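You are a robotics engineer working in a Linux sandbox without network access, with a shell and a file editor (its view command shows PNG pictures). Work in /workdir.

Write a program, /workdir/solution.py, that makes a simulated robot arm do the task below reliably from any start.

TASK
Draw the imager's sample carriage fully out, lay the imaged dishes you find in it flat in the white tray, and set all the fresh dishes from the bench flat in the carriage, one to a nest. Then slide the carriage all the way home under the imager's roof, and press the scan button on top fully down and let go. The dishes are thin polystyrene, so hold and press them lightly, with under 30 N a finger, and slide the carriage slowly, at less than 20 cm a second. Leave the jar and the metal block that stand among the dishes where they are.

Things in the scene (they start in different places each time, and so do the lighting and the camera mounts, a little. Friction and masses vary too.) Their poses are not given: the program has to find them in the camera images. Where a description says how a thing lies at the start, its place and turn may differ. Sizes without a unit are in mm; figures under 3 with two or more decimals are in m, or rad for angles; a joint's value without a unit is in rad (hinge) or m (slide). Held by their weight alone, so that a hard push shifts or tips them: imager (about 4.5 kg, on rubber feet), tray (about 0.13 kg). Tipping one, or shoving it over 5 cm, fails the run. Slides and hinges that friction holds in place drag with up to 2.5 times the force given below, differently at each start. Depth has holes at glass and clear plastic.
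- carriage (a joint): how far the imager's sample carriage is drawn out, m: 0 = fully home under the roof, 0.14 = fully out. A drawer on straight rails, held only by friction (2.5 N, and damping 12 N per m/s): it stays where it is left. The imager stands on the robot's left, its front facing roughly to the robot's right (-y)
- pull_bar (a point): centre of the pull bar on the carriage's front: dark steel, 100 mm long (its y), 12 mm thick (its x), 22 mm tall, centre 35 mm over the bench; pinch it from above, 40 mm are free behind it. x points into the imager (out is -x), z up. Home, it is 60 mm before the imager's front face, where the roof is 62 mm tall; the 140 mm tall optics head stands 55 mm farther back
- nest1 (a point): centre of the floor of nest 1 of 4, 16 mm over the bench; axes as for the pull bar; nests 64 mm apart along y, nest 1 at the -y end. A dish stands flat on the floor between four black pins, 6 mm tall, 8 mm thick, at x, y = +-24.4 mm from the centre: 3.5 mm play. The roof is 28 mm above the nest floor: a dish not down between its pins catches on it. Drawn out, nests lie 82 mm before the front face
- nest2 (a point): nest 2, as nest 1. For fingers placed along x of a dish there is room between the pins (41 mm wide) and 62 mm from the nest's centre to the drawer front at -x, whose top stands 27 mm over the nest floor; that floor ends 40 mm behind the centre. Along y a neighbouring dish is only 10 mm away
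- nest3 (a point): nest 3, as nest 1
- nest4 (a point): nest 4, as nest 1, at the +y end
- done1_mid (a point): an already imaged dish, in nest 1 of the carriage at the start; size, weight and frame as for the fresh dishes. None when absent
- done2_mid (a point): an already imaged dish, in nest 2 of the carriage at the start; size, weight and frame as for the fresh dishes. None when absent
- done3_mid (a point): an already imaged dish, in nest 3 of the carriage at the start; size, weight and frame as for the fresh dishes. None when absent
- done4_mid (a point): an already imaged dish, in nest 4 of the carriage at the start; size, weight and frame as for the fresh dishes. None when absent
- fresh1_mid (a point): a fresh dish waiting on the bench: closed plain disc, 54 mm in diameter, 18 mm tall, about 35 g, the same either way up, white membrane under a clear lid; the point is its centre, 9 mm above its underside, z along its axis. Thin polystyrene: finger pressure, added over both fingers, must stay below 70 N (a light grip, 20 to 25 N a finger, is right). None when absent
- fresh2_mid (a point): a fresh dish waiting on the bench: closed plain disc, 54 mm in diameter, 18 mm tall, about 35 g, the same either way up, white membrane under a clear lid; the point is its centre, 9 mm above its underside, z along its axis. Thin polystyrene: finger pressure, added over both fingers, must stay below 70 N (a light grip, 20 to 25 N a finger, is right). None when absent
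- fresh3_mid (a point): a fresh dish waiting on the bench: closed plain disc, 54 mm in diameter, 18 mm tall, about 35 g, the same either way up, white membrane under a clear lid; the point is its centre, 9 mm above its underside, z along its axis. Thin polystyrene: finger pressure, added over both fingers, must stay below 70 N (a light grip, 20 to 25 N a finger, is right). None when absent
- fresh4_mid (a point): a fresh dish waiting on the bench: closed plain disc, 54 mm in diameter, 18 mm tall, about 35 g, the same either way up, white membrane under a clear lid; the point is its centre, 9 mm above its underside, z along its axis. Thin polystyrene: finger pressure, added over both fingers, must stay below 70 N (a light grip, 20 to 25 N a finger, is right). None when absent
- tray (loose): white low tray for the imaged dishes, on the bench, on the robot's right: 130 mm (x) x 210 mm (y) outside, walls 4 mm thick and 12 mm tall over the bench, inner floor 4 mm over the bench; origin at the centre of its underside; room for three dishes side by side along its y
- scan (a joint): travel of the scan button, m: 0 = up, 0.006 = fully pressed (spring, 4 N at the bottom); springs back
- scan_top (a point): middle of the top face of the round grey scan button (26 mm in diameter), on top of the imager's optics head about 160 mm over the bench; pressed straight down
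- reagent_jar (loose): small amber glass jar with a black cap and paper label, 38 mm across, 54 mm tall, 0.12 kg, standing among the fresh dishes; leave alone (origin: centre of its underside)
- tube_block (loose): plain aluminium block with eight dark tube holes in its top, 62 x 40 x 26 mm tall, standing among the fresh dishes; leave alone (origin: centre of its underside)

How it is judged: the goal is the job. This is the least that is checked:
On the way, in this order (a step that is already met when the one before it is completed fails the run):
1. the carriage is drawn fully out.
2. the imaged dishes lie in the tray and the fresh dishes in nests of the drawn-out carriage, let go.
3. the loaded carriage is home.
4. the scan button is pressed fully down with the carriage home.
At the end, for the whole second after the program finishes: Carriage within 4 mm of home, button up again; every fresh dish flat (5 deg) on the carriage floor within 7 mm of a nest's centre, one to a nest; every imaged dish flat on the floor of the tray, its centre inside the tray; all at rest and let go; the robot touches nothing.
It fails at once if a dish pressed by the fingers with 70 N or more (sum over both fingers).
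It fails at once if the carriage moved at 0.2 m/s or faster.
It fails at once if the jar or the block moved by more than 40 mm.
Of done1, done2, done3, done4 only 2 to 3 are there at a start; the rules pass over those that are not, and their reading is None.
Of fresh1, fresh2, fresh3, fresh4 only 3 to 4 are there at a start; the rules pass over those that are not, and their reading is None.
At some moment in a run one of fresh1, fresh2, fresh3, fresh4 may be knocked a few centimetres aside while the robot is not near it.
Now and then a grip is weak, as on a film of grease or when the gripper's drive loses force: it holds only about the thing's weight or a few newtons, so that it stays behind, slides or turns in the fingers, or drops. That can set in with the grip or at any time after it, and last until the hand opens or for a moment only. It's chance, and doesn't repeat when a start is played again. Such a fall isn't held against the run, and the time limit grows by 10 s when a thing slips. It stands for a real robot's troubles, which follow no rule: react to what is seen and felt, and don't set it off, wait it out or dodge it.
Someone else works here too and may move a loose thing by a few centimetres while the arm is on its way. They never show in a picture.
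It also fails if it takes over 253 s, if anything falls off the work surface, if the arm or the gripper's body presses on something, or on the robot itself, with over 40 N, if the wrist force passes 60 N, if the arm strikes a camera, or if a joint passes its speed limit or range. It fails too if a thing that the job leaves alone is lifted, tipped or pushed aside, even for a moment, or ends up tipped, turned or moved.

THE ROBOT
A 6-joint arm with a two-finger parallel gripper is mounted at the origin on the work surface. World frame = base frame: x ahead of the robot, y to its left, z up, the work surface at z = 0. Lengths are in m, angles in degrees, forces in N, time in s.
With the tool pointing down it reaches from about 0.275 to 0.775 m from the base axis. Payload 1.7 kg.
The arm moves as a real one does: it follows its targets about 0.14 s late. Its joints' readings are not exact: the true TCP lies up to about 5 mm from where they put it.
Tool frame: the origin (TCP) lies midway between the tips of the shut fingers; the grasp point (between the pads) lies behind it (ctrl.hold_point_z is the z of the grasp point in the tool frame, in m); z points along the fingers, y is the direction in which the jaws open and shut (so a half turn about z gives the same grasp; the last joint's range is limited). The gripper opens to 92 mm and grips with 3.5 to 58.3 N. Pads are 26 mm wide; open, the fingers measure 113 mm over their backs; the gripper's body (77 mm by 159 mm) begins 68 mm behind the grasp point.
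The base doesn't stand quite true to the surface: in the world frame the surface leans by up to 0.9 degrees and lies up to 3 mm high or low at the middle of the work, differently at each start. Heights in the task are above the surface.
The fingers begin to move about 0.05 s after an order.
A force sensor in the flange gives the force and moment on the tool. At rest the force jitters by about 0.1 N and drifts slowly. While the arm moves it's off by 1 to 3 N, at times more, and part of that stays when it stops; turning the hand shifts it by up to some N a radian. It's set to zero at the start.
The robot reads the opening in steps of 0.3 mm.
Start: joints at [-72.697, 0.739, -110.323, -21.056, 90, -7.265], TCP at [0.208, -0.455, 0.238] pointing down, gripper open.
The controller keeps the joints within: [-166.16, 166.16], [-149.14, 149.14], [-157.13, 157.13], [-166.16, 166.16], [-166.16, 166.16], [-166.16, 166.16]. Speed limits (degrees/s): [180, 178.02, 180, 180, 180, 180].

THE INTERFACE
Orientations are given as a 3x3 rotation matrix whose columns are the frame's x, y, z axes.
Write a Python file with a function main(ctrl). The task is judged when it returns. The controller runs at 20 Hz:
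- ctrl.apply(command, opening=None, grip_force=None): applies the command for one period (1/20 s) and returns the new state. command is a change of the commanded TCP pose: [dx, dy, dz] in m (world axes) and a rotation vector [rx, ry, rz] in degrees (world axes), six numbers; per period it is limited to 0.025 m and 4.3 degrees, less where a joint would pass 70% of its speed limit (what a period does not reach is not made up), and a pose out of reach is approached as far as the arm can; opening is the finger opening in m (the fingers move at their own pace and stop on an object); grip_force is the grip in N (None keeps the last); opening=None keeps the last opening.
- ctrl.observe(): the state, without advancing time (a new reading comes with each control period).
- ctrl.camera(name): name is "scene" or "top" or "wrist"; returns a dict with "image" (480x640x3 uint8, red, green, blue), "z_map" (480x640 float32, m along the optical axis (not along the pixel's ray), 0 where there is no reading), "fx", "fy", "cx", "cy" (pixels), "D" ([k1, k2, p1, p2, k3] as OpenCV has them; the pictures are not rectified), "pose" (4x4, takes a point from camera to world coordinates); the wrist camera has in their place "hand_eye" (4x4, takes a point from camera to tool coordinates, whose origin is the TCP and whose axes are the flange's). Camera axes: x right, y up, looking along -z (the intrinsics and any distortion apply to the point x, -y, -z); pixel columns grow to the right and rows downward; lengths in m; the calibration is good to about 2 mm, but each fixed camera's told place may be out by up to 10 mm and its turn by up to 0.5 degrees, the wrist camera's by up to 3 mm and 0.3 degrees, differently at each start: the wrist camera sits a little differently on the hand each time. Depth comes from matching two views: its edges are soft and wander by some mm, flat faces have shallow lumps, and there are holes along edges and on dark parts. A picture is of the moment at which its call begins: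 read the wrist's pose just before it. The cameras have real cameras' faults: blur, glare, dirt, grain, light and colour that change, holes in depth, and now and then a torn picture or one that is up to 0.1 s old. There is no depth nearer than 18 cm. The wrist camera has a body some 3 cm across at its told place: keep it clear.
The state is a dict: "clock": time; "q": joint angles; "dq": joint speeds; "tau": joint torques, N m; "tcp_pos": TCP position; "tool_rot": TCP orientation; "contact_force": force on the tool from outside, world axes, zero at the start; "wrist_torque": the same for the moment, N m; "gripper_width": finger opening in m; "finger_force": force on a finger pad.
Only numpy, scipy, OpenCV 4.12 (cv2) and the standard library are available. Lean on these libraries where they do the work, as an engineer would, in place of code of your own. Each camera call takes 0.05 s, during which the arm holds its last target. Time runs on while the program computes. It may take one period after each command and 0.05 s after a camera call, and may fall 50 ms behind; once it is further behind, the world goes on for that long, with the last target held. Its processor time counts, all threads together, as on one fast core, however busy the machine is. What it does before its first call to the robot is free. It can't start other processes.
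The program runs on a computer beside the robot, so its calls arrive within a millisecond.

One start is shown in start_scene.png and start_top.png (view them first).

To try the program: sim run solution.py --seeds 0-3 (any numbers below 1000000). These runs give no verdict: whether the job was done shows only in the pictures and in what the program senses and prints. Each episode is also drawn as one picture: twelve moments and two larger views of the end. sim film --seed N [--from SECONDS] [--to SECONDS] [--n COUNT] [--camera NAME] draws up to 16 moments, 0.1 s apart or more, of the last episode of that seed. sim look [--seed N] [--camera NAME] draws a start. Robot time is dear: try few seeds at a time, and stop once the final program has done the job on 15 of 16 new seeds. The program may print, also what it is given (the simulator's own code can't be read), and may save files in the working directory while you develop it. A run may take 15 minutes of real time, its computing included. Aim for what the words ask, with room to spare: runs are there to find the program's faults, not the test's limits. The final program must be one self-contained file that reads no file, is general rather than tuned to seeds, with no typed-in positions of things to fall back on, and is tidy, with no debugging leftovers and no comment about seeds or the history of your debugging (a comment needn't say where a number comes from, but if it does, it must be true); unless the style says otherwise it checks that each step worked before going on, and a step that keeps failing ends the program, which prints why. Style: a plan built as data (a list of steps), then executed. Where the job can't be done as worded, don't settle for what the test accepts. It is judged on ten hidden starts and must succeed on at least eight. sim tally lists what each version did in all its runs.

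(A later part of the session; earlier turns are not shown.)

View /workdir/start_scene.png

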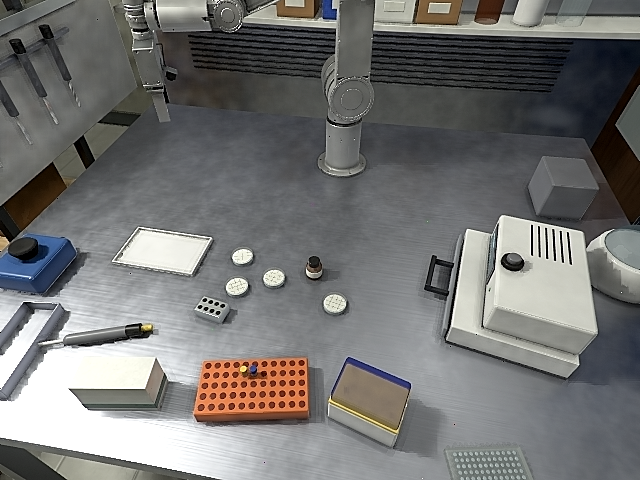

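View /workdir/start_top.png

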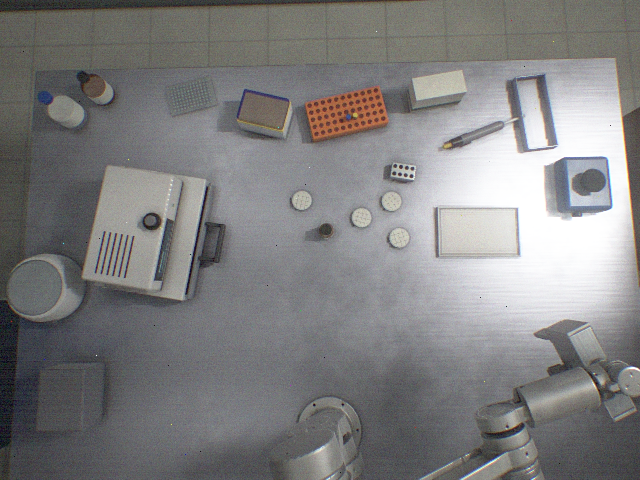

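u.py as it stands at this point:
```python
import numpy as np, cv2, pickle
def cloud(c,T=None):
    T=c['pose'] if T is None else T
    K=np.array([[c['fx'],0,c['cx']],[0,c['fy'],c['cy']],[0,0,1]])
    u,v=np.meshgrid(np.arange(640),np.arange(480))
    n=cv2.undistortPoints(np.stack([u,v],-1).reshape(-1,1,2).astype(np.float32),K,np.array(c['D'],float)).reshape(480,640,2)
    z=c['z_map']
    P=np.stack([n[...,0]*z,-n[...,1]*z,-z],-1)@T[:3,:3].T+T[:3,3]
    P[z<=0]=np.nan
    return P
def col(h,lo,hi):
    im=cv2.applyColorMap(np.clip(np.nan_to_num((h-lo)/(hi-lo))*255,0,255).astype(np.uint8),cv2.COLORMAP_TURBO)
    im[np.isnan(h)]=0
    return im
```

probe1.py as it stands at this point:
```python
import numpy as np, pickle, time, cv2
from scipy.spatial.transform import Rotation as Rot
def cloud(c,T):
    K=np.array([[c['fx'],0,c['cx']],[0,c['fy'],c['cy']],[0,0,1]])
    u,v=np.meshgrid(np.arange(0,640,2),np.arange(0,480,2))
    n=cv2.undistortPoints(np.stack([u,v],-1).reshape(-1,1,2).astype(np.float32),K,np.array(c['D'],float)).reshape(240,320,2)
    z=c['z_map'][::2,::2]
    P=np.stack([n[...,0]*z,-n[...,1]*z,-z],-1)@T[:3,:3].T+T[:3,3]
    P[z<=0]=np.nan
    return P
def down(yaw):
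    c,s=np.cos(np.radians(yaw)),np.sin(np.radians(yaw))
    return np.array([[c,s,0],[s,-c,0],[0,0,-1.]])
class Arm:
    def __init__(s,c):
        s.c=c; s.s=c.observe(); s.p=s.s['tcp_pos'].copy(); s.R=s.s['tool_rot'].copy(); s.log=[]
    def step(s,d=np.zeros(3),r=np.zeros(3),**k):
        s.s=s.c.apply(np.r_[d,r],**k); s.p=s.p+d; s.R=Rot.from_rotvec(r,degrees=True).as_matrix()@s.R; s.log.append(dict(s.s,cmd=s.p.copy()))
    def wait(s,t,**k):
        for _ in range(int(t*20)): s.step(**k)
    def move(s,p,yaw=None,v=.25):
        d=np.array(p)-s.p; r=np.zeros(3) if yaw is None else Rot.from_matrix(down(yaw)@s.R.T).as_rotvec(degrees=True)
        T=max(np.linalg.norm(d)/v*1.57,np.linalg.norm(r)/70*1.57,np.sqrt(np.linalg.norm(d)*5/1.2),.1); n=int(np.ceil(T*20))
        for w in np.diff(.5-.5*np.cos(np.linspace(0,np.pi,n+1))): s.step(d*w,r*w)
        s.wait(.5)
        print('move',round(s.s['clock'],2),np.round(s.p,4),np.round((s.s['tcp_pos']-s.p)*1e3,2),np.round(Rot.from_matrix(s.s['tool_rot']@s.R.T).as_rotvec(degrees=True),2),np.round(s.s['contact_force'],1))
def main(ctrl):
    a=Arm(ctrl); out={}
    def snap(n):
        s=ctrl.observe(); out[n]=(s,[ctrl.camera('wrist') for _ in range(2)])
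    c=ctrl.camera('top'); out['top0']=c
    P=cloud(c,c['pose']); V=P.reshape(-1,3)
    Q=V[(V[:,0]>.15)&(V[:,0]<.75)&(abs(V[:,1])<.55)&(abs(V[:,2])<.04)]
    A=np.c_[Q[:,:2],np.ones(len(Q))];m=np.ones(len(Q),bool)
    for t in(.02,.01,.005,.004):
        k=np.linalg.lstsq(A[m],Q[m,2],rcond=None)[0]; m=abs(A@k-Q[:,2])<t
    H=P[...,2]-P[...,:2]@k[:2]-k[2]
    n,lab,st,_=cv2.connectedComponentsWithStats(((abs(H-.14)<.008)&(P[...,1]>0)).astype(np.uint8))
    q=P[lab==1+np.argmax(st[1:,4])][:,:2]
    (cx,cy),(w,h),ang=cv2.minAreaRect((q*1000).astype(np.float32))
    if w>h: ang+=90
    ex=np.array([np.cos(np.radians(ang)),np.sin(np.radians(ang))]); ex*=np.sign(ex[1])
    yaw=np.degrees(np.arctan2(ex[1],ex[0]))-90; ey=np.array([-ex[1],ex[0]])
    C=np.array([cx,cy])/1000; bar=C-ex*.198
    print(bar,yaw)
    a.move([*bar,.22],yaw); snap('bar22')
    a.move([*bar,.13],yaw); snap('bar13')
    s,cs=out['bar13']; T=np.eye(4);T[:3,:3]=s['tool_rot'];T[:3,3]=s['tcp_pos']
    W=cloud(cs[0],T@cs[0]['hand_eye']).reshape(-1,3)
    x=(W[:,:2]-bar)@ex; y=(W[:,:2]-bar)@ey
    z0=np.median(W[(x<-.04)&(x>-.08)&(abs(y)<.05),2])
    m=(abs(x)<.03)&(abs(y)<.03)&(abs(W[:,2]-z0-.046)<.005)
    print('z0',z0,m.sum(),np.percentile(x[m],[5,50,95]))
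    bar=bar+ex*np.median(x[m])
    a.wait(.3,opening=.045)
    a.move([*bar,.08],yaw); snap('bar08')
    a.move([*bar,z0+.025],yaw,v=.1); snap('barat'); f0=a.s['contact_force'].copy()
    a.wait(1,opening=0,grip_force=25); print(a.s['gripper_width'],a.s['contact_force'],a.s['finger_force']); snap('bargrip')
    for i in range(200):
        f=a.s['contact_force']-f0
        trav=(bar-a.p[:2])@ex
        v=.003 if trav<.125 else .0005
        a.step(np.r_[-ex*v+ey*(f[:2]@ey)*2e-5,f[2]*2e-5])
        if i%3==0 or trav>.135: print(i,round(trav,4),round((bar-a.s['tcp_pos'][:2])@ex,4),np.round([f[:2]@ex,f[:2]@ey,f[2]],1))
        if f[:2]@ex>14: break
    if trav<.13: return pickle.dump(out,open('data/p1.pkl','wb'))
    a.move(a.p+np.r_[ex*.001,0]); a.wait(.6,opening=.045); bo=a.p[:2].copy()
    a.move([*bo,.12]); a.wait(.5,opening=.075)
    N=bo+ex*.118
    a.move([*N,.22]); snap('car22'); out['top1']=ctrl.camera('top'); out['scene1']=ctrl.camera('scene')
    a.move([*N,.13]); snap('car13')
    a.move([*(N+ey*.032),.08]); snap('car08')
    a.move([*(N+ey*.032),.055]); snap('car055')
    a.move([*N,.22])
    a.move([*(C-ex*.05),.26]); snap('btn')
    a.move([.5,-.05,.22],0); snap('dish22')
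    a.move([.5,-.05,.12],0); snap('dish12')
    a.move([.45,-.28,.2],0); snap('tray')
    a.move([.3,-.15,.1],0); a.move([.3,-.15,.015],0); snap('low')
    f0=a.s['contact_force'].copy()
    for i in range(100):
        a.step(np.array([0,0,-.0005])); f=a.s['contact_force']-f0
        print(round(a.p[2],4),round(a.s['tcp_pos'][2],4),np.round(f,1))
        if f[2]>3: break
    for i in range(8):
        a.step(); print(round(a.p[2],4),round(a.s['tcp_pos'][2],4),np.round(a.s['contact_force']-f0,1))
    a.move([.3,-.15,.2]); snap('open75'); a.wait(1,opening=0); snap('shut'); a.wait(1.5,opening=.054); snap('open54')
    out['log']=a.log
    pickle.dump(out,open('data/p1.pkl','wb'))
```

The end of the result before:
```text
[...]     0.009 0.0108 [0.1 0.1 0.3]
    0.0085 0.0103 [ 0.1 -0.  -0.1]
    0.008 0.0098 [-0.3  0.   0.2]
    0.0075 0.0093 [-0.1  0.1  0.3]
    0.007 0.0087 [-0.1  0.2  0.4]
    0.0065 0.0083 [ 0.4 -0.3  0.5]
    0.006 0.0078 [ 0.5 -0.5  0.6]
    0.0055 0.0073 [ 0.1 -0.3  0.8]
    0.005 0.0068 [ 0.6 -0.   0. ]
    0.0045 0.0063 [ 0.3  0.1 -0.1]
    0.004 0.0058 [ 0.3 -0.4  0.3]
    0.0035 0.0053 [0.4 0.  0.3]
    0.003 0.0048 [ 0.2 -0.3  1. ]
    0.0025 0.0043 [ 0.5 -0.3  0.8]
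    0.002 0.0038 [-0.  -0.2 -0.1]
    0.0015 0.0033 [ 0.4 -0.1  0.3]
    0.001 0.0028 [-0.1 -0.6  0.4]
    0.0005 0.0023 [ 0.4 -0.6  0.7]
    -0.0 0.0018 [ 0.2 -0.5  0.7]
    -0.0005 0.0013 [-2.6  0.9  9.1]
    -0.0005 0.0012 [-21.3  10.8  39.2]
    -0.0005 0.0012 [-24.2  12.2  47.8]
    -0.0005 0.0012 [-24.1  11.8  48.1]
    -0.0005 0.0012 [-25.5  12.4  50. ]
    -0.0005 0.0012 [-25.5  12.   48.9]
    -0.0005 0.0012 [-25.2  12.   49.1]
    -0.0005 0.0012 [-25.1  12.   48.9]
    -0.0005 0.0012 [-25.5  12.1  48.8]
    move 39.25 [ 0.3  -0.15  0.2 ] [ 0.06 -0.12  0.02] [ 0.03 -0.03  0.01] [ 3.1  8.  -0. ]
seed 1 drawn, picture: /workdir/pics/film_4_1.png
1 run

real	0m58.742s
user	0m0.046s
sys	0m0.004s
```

```bash
cd /workdir; rm data/p1.pkl; python3 - <<'E'
s=open('probe1.py').read()
s=s.replace("s=ctrl.observe(); out[n]=(s,[ctrl.camera('wrist') for _ in range(2)])","s=ctrl.observe(); out[n]=(s,[ctrl.camera('wrist') for _ in range(2)]); pickle.dump(out[n],open(f'data/p1_{n}.pkl','wb'))")
s=s.replace("out['top1']=ctrl.camera('top'); out['scene1']=ctrl.camera('scene')","pickle.dump([ctrl.camera('top'),ctrl.camera('scene')],open('data/p1fixed.pkl','wb'))")
s=s.replace("    if trav<.13: return pickle.dump(out,open('data/p1.pkl','wb'))","    if trav<.13: return")
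s=s.replace("pickle.dump(out,open('data/p1.pkl','wb'))","pickle.dump(a.log,open('data/p1log.pkl','wb'))")
s=s.replace("a.move([.3,-.15,.015],0)","a.move([.3,-.15,.008],0)").replace("-.0005])); f=","-.00015])); f=").replace("if f[2]>3: break","if f[2]>2: a.step(np.array([0,0,.0007])); break")
s=s.replace("        print(round(a.p[2],4),round(a.s['tcp_pos'][2],4),np.round(f,1))","        if i%5==0 or f[2]>1: print(round(a.p[2],4),round(a.s['tcp_pos'][2],4),np.round(f,1))")
s=s.replace("if i%3==0 or trav>.135:","if i%3==0:").replace("grip_force=25","grip_force=14")
open('probe1.py','w').write(s)
E
time sim run probe1.py --seeds 0 | cut -c1-130; ls -la data
```

```text
seed 0: ran (44.8 s)
  peaks (forces smoothed over 0.04 s; joint_speed as a share of its limit): {'wrist_N': 21.47, 'joint_speed': 0.54}
  printed:
    [0.51792573 0.23801465] -12.350608825683594
    move 5.35 [0.5179 0.238  0.22  ] [ 0.08 -0.3   0.7 ] [-0.02 -0.08 -0.01] [-9.8 -2.5  0.3]
    move 6.6 [0.5179 0.238  0.13  ] [ 0.26 -0.14  0.77] [-0.01 -0.08 -0.  ] [-9.7 -2.7  0.2]
    z0 0.0019419560083839826 462 [-0.00187084  0.00324223  0.00815517]
    move 8.0 [0.5186 0.2412 0.08  ] [ 0.04 -0.25  0.59] [-0.02 -0.07 -0.  ] [-9.4 -2.2 -0.1]
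    move 9.45 [0.5186 0.2412 0.0269] [ 0.06 -0.23  0.64] [-0.02 -0.08 -0.  ] [-9.8 -2.7  0.1]
    0.012222 [-8.0468307  -8.76499339  1.80090646] 13.936525136232376
    0 -0.0 0.0011 [-5.6 -3.   1.7]
    3 0.009 0.002 [ 4.5 -9.4 -2. ]
    6 0.018 0.0097 [ 5.5 -9.2  1.3]
    9 0.027 0.0186 [ 4.4 -6.8  1.6]
    12 0.036 0.0275 [ 5.8 -5.3  2.6]
    15 0.045 0.0366 [ 5.1 -5.4  1.7]
    18 0.054 0.0456 [ 5.8 -5.1  1.2]
    21 0.063 0.0546 [ 4.9 -4.5  1.5]
    24 0.072 0.0636 [ 4.7 -4.3  1.3]
    27 0.081 0.0727 [ 4.9 -4.7 -0.1]
    30 0.09 0.0816 [ 5.5 -4.7  0.6]
    33 0.099 0.0906 [ 5.9 -3.   0.2]
    36 0.108 0.0997 [ 5.5 -2.7  0.8]
    39 0.117 0.1087 [ 6.4 -4.3  0.2]
    42 0.126 0.1177 [ 5.  -2.9  0.3]
    45 0.1275 0.123 [ 4.8 -3.6 -0.6]
    48 0.129 0.1251 [ 4.8 -1.9  1.3]
    51 0.1305 0.1278 [ 4.9 -2.8 -1.8]
    54 0.132 0.1299 [ 4.8 -0.4 -0.6]
    57 0.1335 0.1323 [ 5.2  0.6 -3.3]
    60 0.135 0.1343 [ 4.6  1.9 -4.5]
    63 0.1365 0.1358 [ 4.4  3.1 -3.2]
    66 0.138 0.1373 [ 4.9  3.9 -2.6]
    69 0.1395 0.1388 [ 5.2  2.4 -2.5]
    72 0.141 0.1403 [ 4.9  2.1 -3.4]
    75 0.1425 0.1405 [11.6 -1.3 -7.8]
    move 15.15 [0.492  0.1006 0.0258] [0.   1.84 0.92] [ 0.24 -0.1   0.15] [-8.  12.2 -5.6]
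    move 16.9 [0.492  0.1006 0.12  ] [-0.05 -1.21 -0.06] [-0.03 -0.01 -0.12] [-9.2 -2.4 -0.2]
    move 18.9 [0.5172 0.2159 0.22  ] [-0.   -0.42  0.51] [-0.01 -0.06 -0.03] [-9.6 -2.8 -0.4]
    move 20.25 [0.5172 0.2159 0.13  ] [ 0.24 -0.    0.82] [-0.   -0.09  0.01] [-9.8 -2.4  0. ]
    move 21.35 [0.486  0.2227 0.08  ] [ 0.67 -0.07  1.35] [ 0.02 -0.16 -0.01] [-9.8 -2.7  0.2]
    move 22.3 [0.486  0.2227 0.055 ] [-0.51 -0.37 -0.6 ] [-0.06  0.06  0.  ] [-9.9 -2.2  0.1]
    move 24.0 [0.5172 0.2159 0.22  ] [-0.14 -0.07  0.26] [-0.03 -0.05  0.01] [-10.1  -2.5  -0.6]
    move 25.6 [0.5496 0.3826 0.26  ] [ 0.18 -0.59  0.84] [-0.01 -0.08 -0.03] [-9.5 -3.2  0. ]
    move 28.95 [ 0.5  -0.05  0.22] [ 0.12 -0.08  0.83] [-0.02 -0.1   0.02] [-10.8  -3.7  -0.2]
    move 30.2 [ 0.5  -0.05  0.12] [ 0.42 -0.25  1.54] [-0.04 -0.18  0.  ] [-11.3  -4.4  -0. ]
    move 32.4 [ 0.45 -0.28  0.2 ] [0.09 0.04 0.38] [ 0.   -0.06  0.02] [-11.3  -3.5  -0.1]
    move 34.4 [ 0.3  -0.15  0.1 ] [ 0.16 -0.38  0.46] [ 0.01 -0.06 -0.01] [-10.6  -4.7  -0.3]
    move 35.55 [ 0.3   -0.15   0.008] [ 0.71 -0.61  1.82] [-0.14 -0.24  0.  ] [-11.4  -4.5   0. ]
    0.0078 0.0091 [-0.2  0.1 -0.1]
    0.0071 0.0081 [-0.   0.5  0.5]
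    0.0063 0.0072 [ 0.3 -0.1  0.6]
    0.0056 0.0064 [0.  0.1 0.1]
    0.0048 0.0057 [-0.1  0.3  0.5]
    0.0041 0.0049 [0.7 0.7 0.6]
    0.0033 0.0042 [ 0.4 -0.4  0.3]
    0.0026 0.0034 [ 0.3 -0.   0. ]
    0.0018 0.0027 [ 0.1 -0.4  0.2]
    0.0011 0.002 [0.4 0.2 0.7]
    0.0003 0.0012 [ 0.4 -0.3  0.7]
    -0.0003 0.0006 [ 0.2 -0.2  1.2]
    -0.0004 0.0005 [-4.4  2.6  9.2]
    0.0003 0.0005 [-10.2   5.1  18.2]
    0.0003 0.0005 [-10.5   5.1  18.2]
    0.0003 0.0005 [-10.2   5.   17.9]
    0.0003 0.0005 [-10.3   4.7  18.1]
    0.0003 0.0005 [-10.2   5.   17.9]
    0.0003 0.0005 [-10.3   4.9  18.2]
    0.0003 0.0005 [-10.2   4.8  17.8]
    0.0003 0.0005 [-10.2   4.8  18.3]
    move 40.7 [ 0.3  -0.15  0.2 ] [ 0.04 -0.1  -0.01] [ 0.03 -0.03  0.  ] [-11.   -4.4   0.1]
seed 0 drawn, picture: /workdir/pics/film_5_0.png
1 run
total 113992
drwxr-xr-x 2 agent agent     4096 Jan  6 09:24 .
drwxr-xr-x 4 agent agent     4096 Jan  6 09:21 ..
-rw-r--r-- 1 agent agent  4302426 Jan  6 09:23 p1_bar08.pkl
-rw-r--r-- 1 agent agent  4302426 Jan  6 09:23 p1_bar13.pkl
-rw-r--r-- 1 agent agent  4302426 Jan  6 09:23 p1_bar22.pkl
-rw-r--r-- 1 agent agent  4302426 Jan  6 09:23 p1_barat.pkl
-rw-r--r-- 1 agent agent  4302426 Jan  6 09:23 p1_bargrip.pkl
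-rw-r--r-- 1 agent agent  4302426 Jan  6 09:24 p1_btn.pkl
-rw-r--r-- 1 agent agent  4302426 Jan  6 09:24 p1_car055.pkl
-rw-r--r-- 1 agent agent  4302426 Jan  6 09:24 p1_car08.pkl
-rw-r--r-- 1 agent agent  4302426 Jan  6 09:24 p1_car13.pkl
-rw-r--r-- 1 agent agent  4302426 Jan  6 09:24 p1_car22.pkl
-rw-r--r-- 1 agent agent  4302426 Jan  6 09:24 p1_dish12.pkl
-rw-r--r-- 1 agent agent  4302426 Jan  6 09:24 p1_dish22.pkl
-rw-r--r-- 1 agent agent  4302426 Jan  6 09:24 p1_low.pkl
-rw-r--r-- 1 agent agent  4302426 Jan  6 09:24 p1_open54.pkl
-rw-r--r-- 1 agent agent  4302426 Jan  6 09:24 p1_open75.pkl
-rw-r--r-- 1 agent agent  4302426 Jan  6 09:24 p1_shut.pkl
-rw-r--r-- 1 agent agent  4302426 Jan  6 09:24 p1_tray.pkl
-rw-r--r-- 1 agent agent  4301783 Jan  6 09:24 p1fixed.pkl
-rw-r--r-- 1 agent agent   505906 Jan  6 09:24 p1log.pkl
-rw-r--r-- 1 agent agent 19357933 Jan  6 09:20 s0.pkl
-rw-r--r-- 1 agent agent 19357933 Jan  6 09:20 s1.pkl

real	1m3.609s
user	0m0.060s
sys	0m0.011s
```

```bash
cd /workdir; cat >> u.py <<'E'
def load(n,i=0):
    s,cs=pickle.load(open(f'data/{n}.pkl','rb')); T=np.eye(4);T[:3,:3]=s['tool_rot'];T[:3,3]=s['tcp_pos']
    c=dict(cs[i]); c['pose']=T@c['hand_eye']; return s,c
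def sheet(names,lo=-.01,hi=.07,out='pics/t.png'):
    t=[]
    for n in names:
        s,c=load(n); t.append(np.vstack([c['image'][...,::-1],col(cloud(c)[...,2],lo,hi)]))
    cv2.imwrite(out,np.hstack(t))
E
python3 - <<'E'
from u import *
sheet(['p1_bar22','p1_bar13','p1_bargrip'],out='pics/a.png')
sheet(['p1_car22','p1_car13','p1_car055'],out='pics/b.png')
sheet(['p1_dish22','p1_dish12','p1_tray'],-.01,.03,out='pics/c.png')
sheet(['p1_btn','p1_shut','p1_open54'],.12,.24,out='pics/d.png')
E
```

View /workdir/pics/a.png

View /workdir/pics/b.png

View /workdir/pics/c.png

View /workdir/pics/d.png

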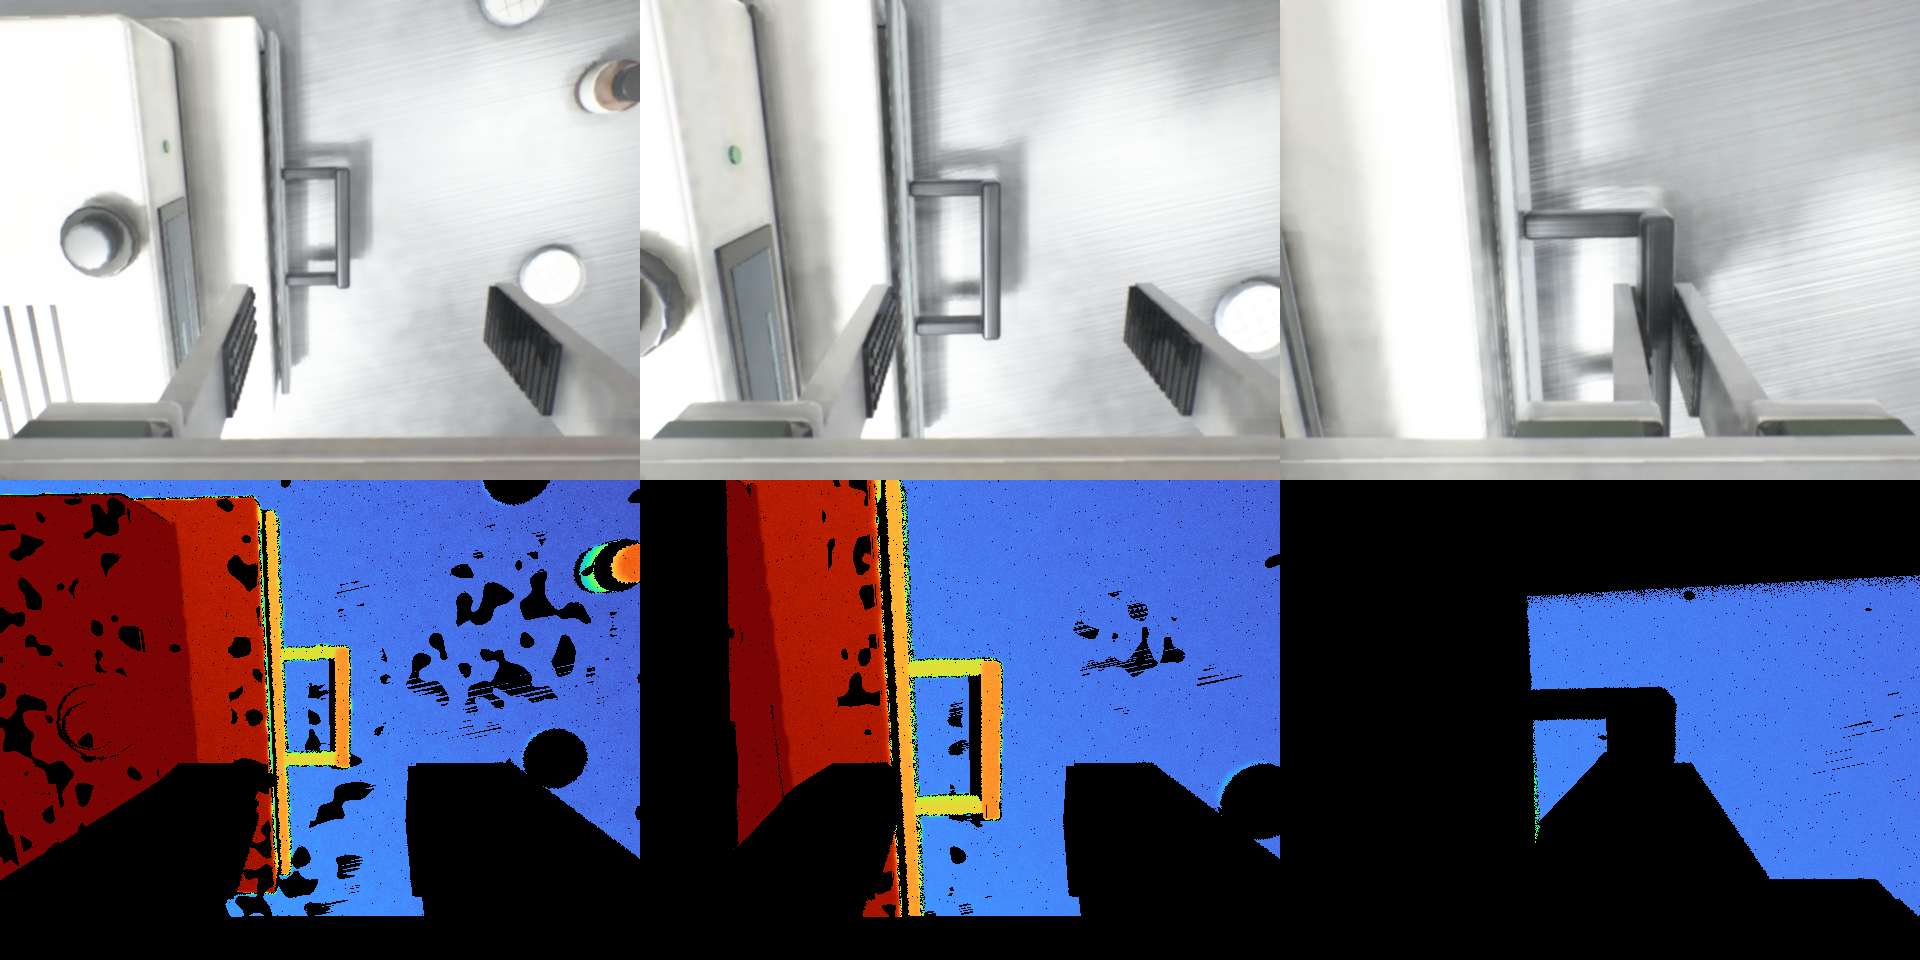

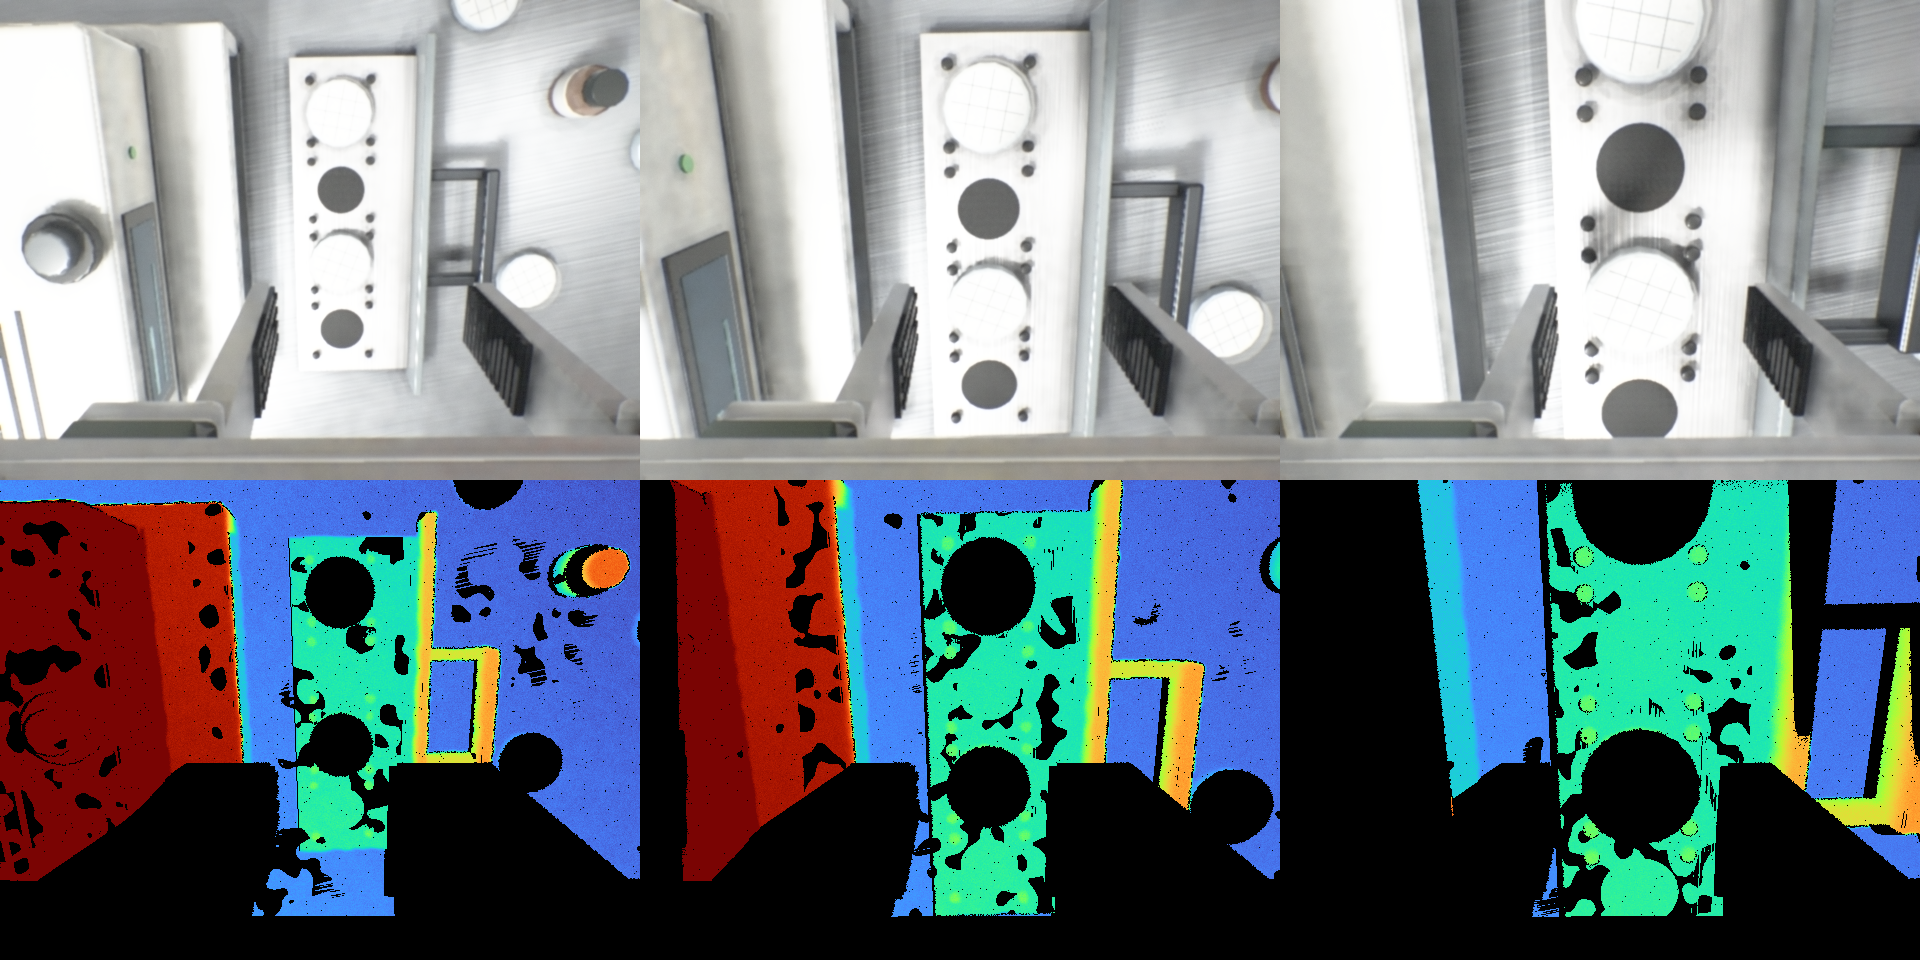

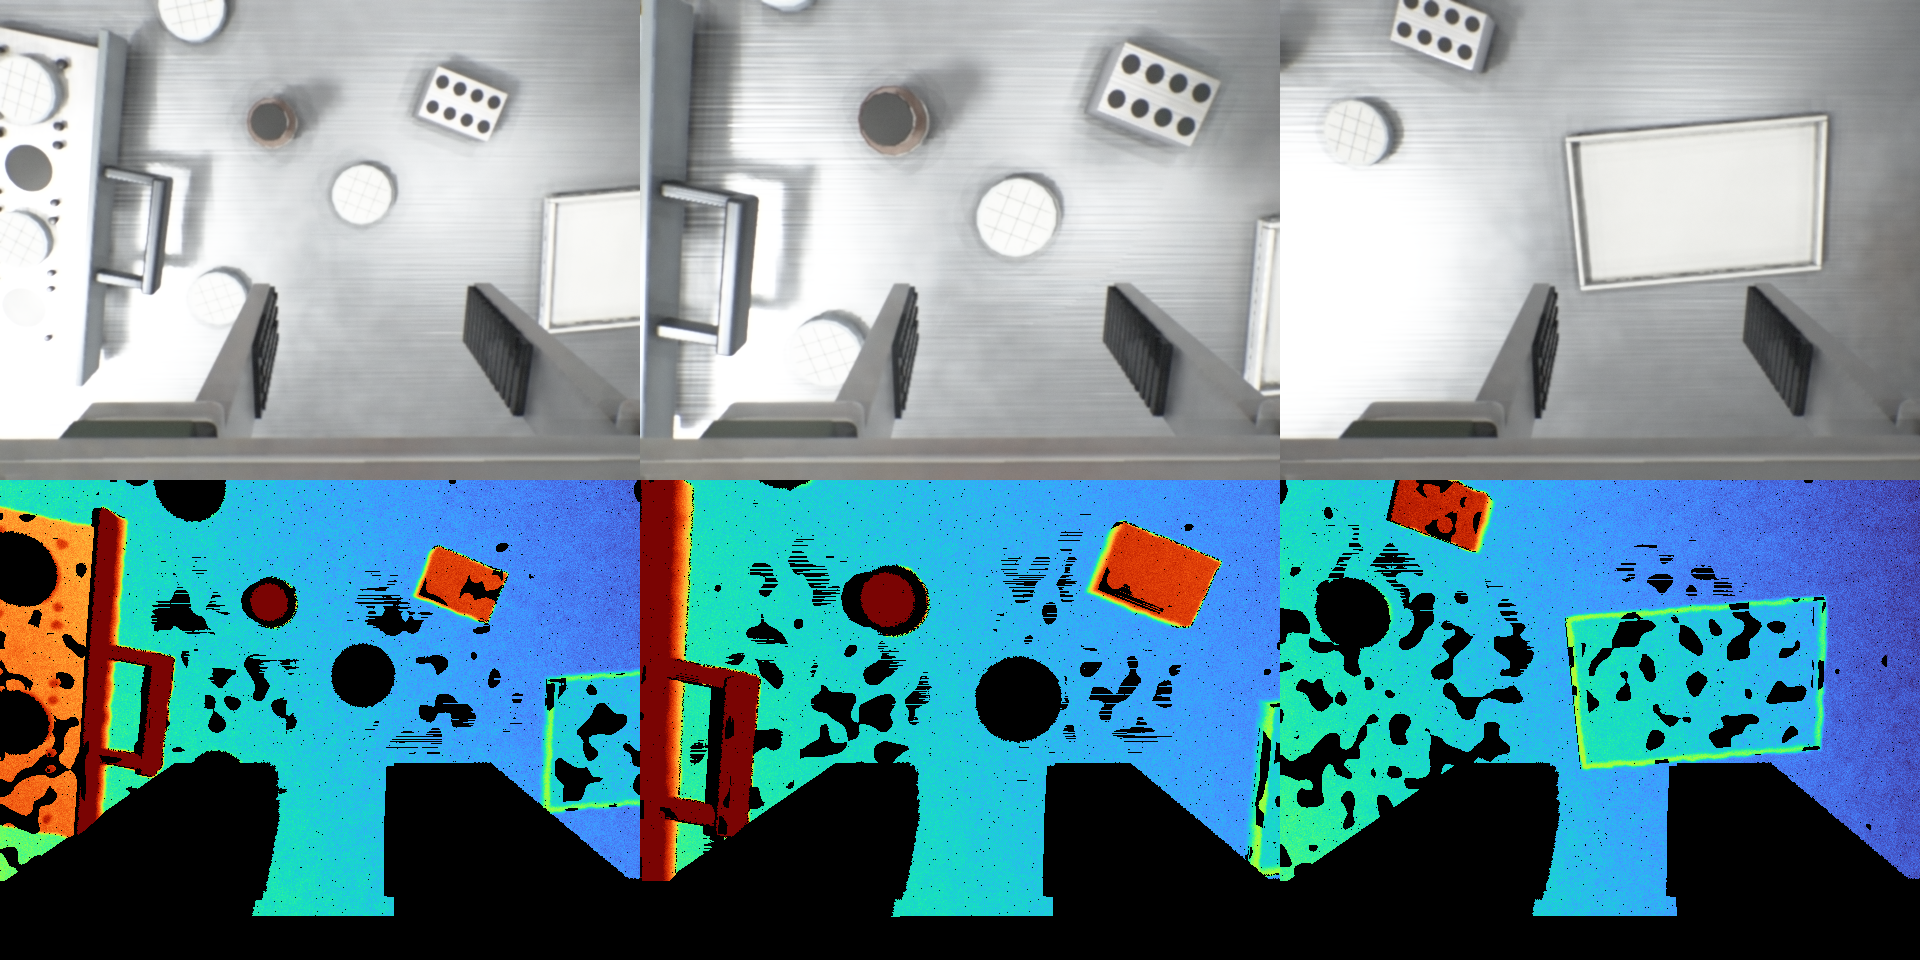

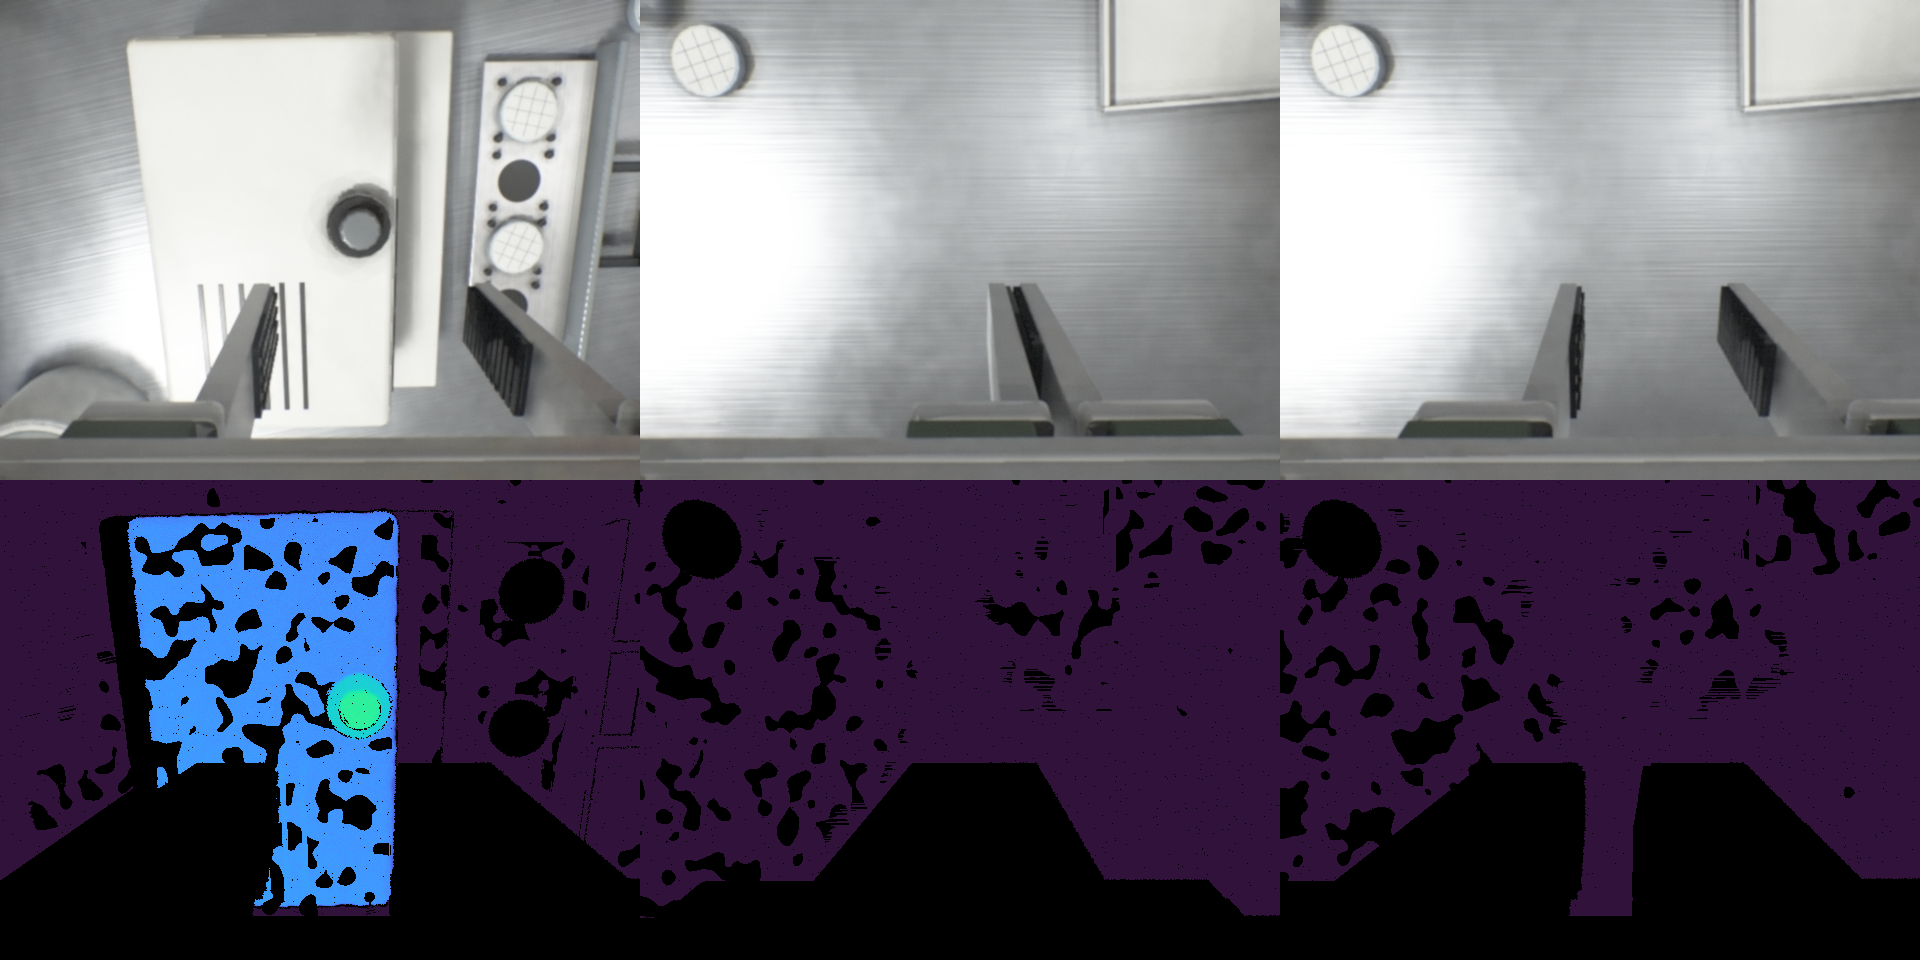

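```bash
cd /workdir; sim film --seed 1 --from 13 --to 34 --n 4 --camera top; for s in 4 5 6 7 8 9; do sim look --seed $s --camera top; done; python3 - <<'E'
import cv2,numpy as np
im=[cv2.imread(f'pics/look_{s}.png') for s in range(4,10)]
cv2.imwrite('pics/t.png',np.vstack([np.hstack(im[:3]),np.hstack(im[3:])]))
E
ls pics
```

View /workdir/pics/film_4_1.png

View /workdir/pics/t.png

```text
picture: /workdir/pics/part_0_1.png
picture: /workdir/pics/look_4.png
picture: /workdir/pics/look_5.png
picture: /workdir/pics/look_6.png
picture: /workdir/pics/look_7.png
picture: /workdir/pics/look_8.png
picture: /workdir/pics/look_9.png
a.png
b.png
c.png
d.png
film_3_1.png
film_4_1.png
film_5_0.png
look_1.png
look_2.png
look_3.png
look_4.png
look_5.png
look_6.png
look_7.png
look_8.png
look_9.png
part_0_1.png
t.png
```

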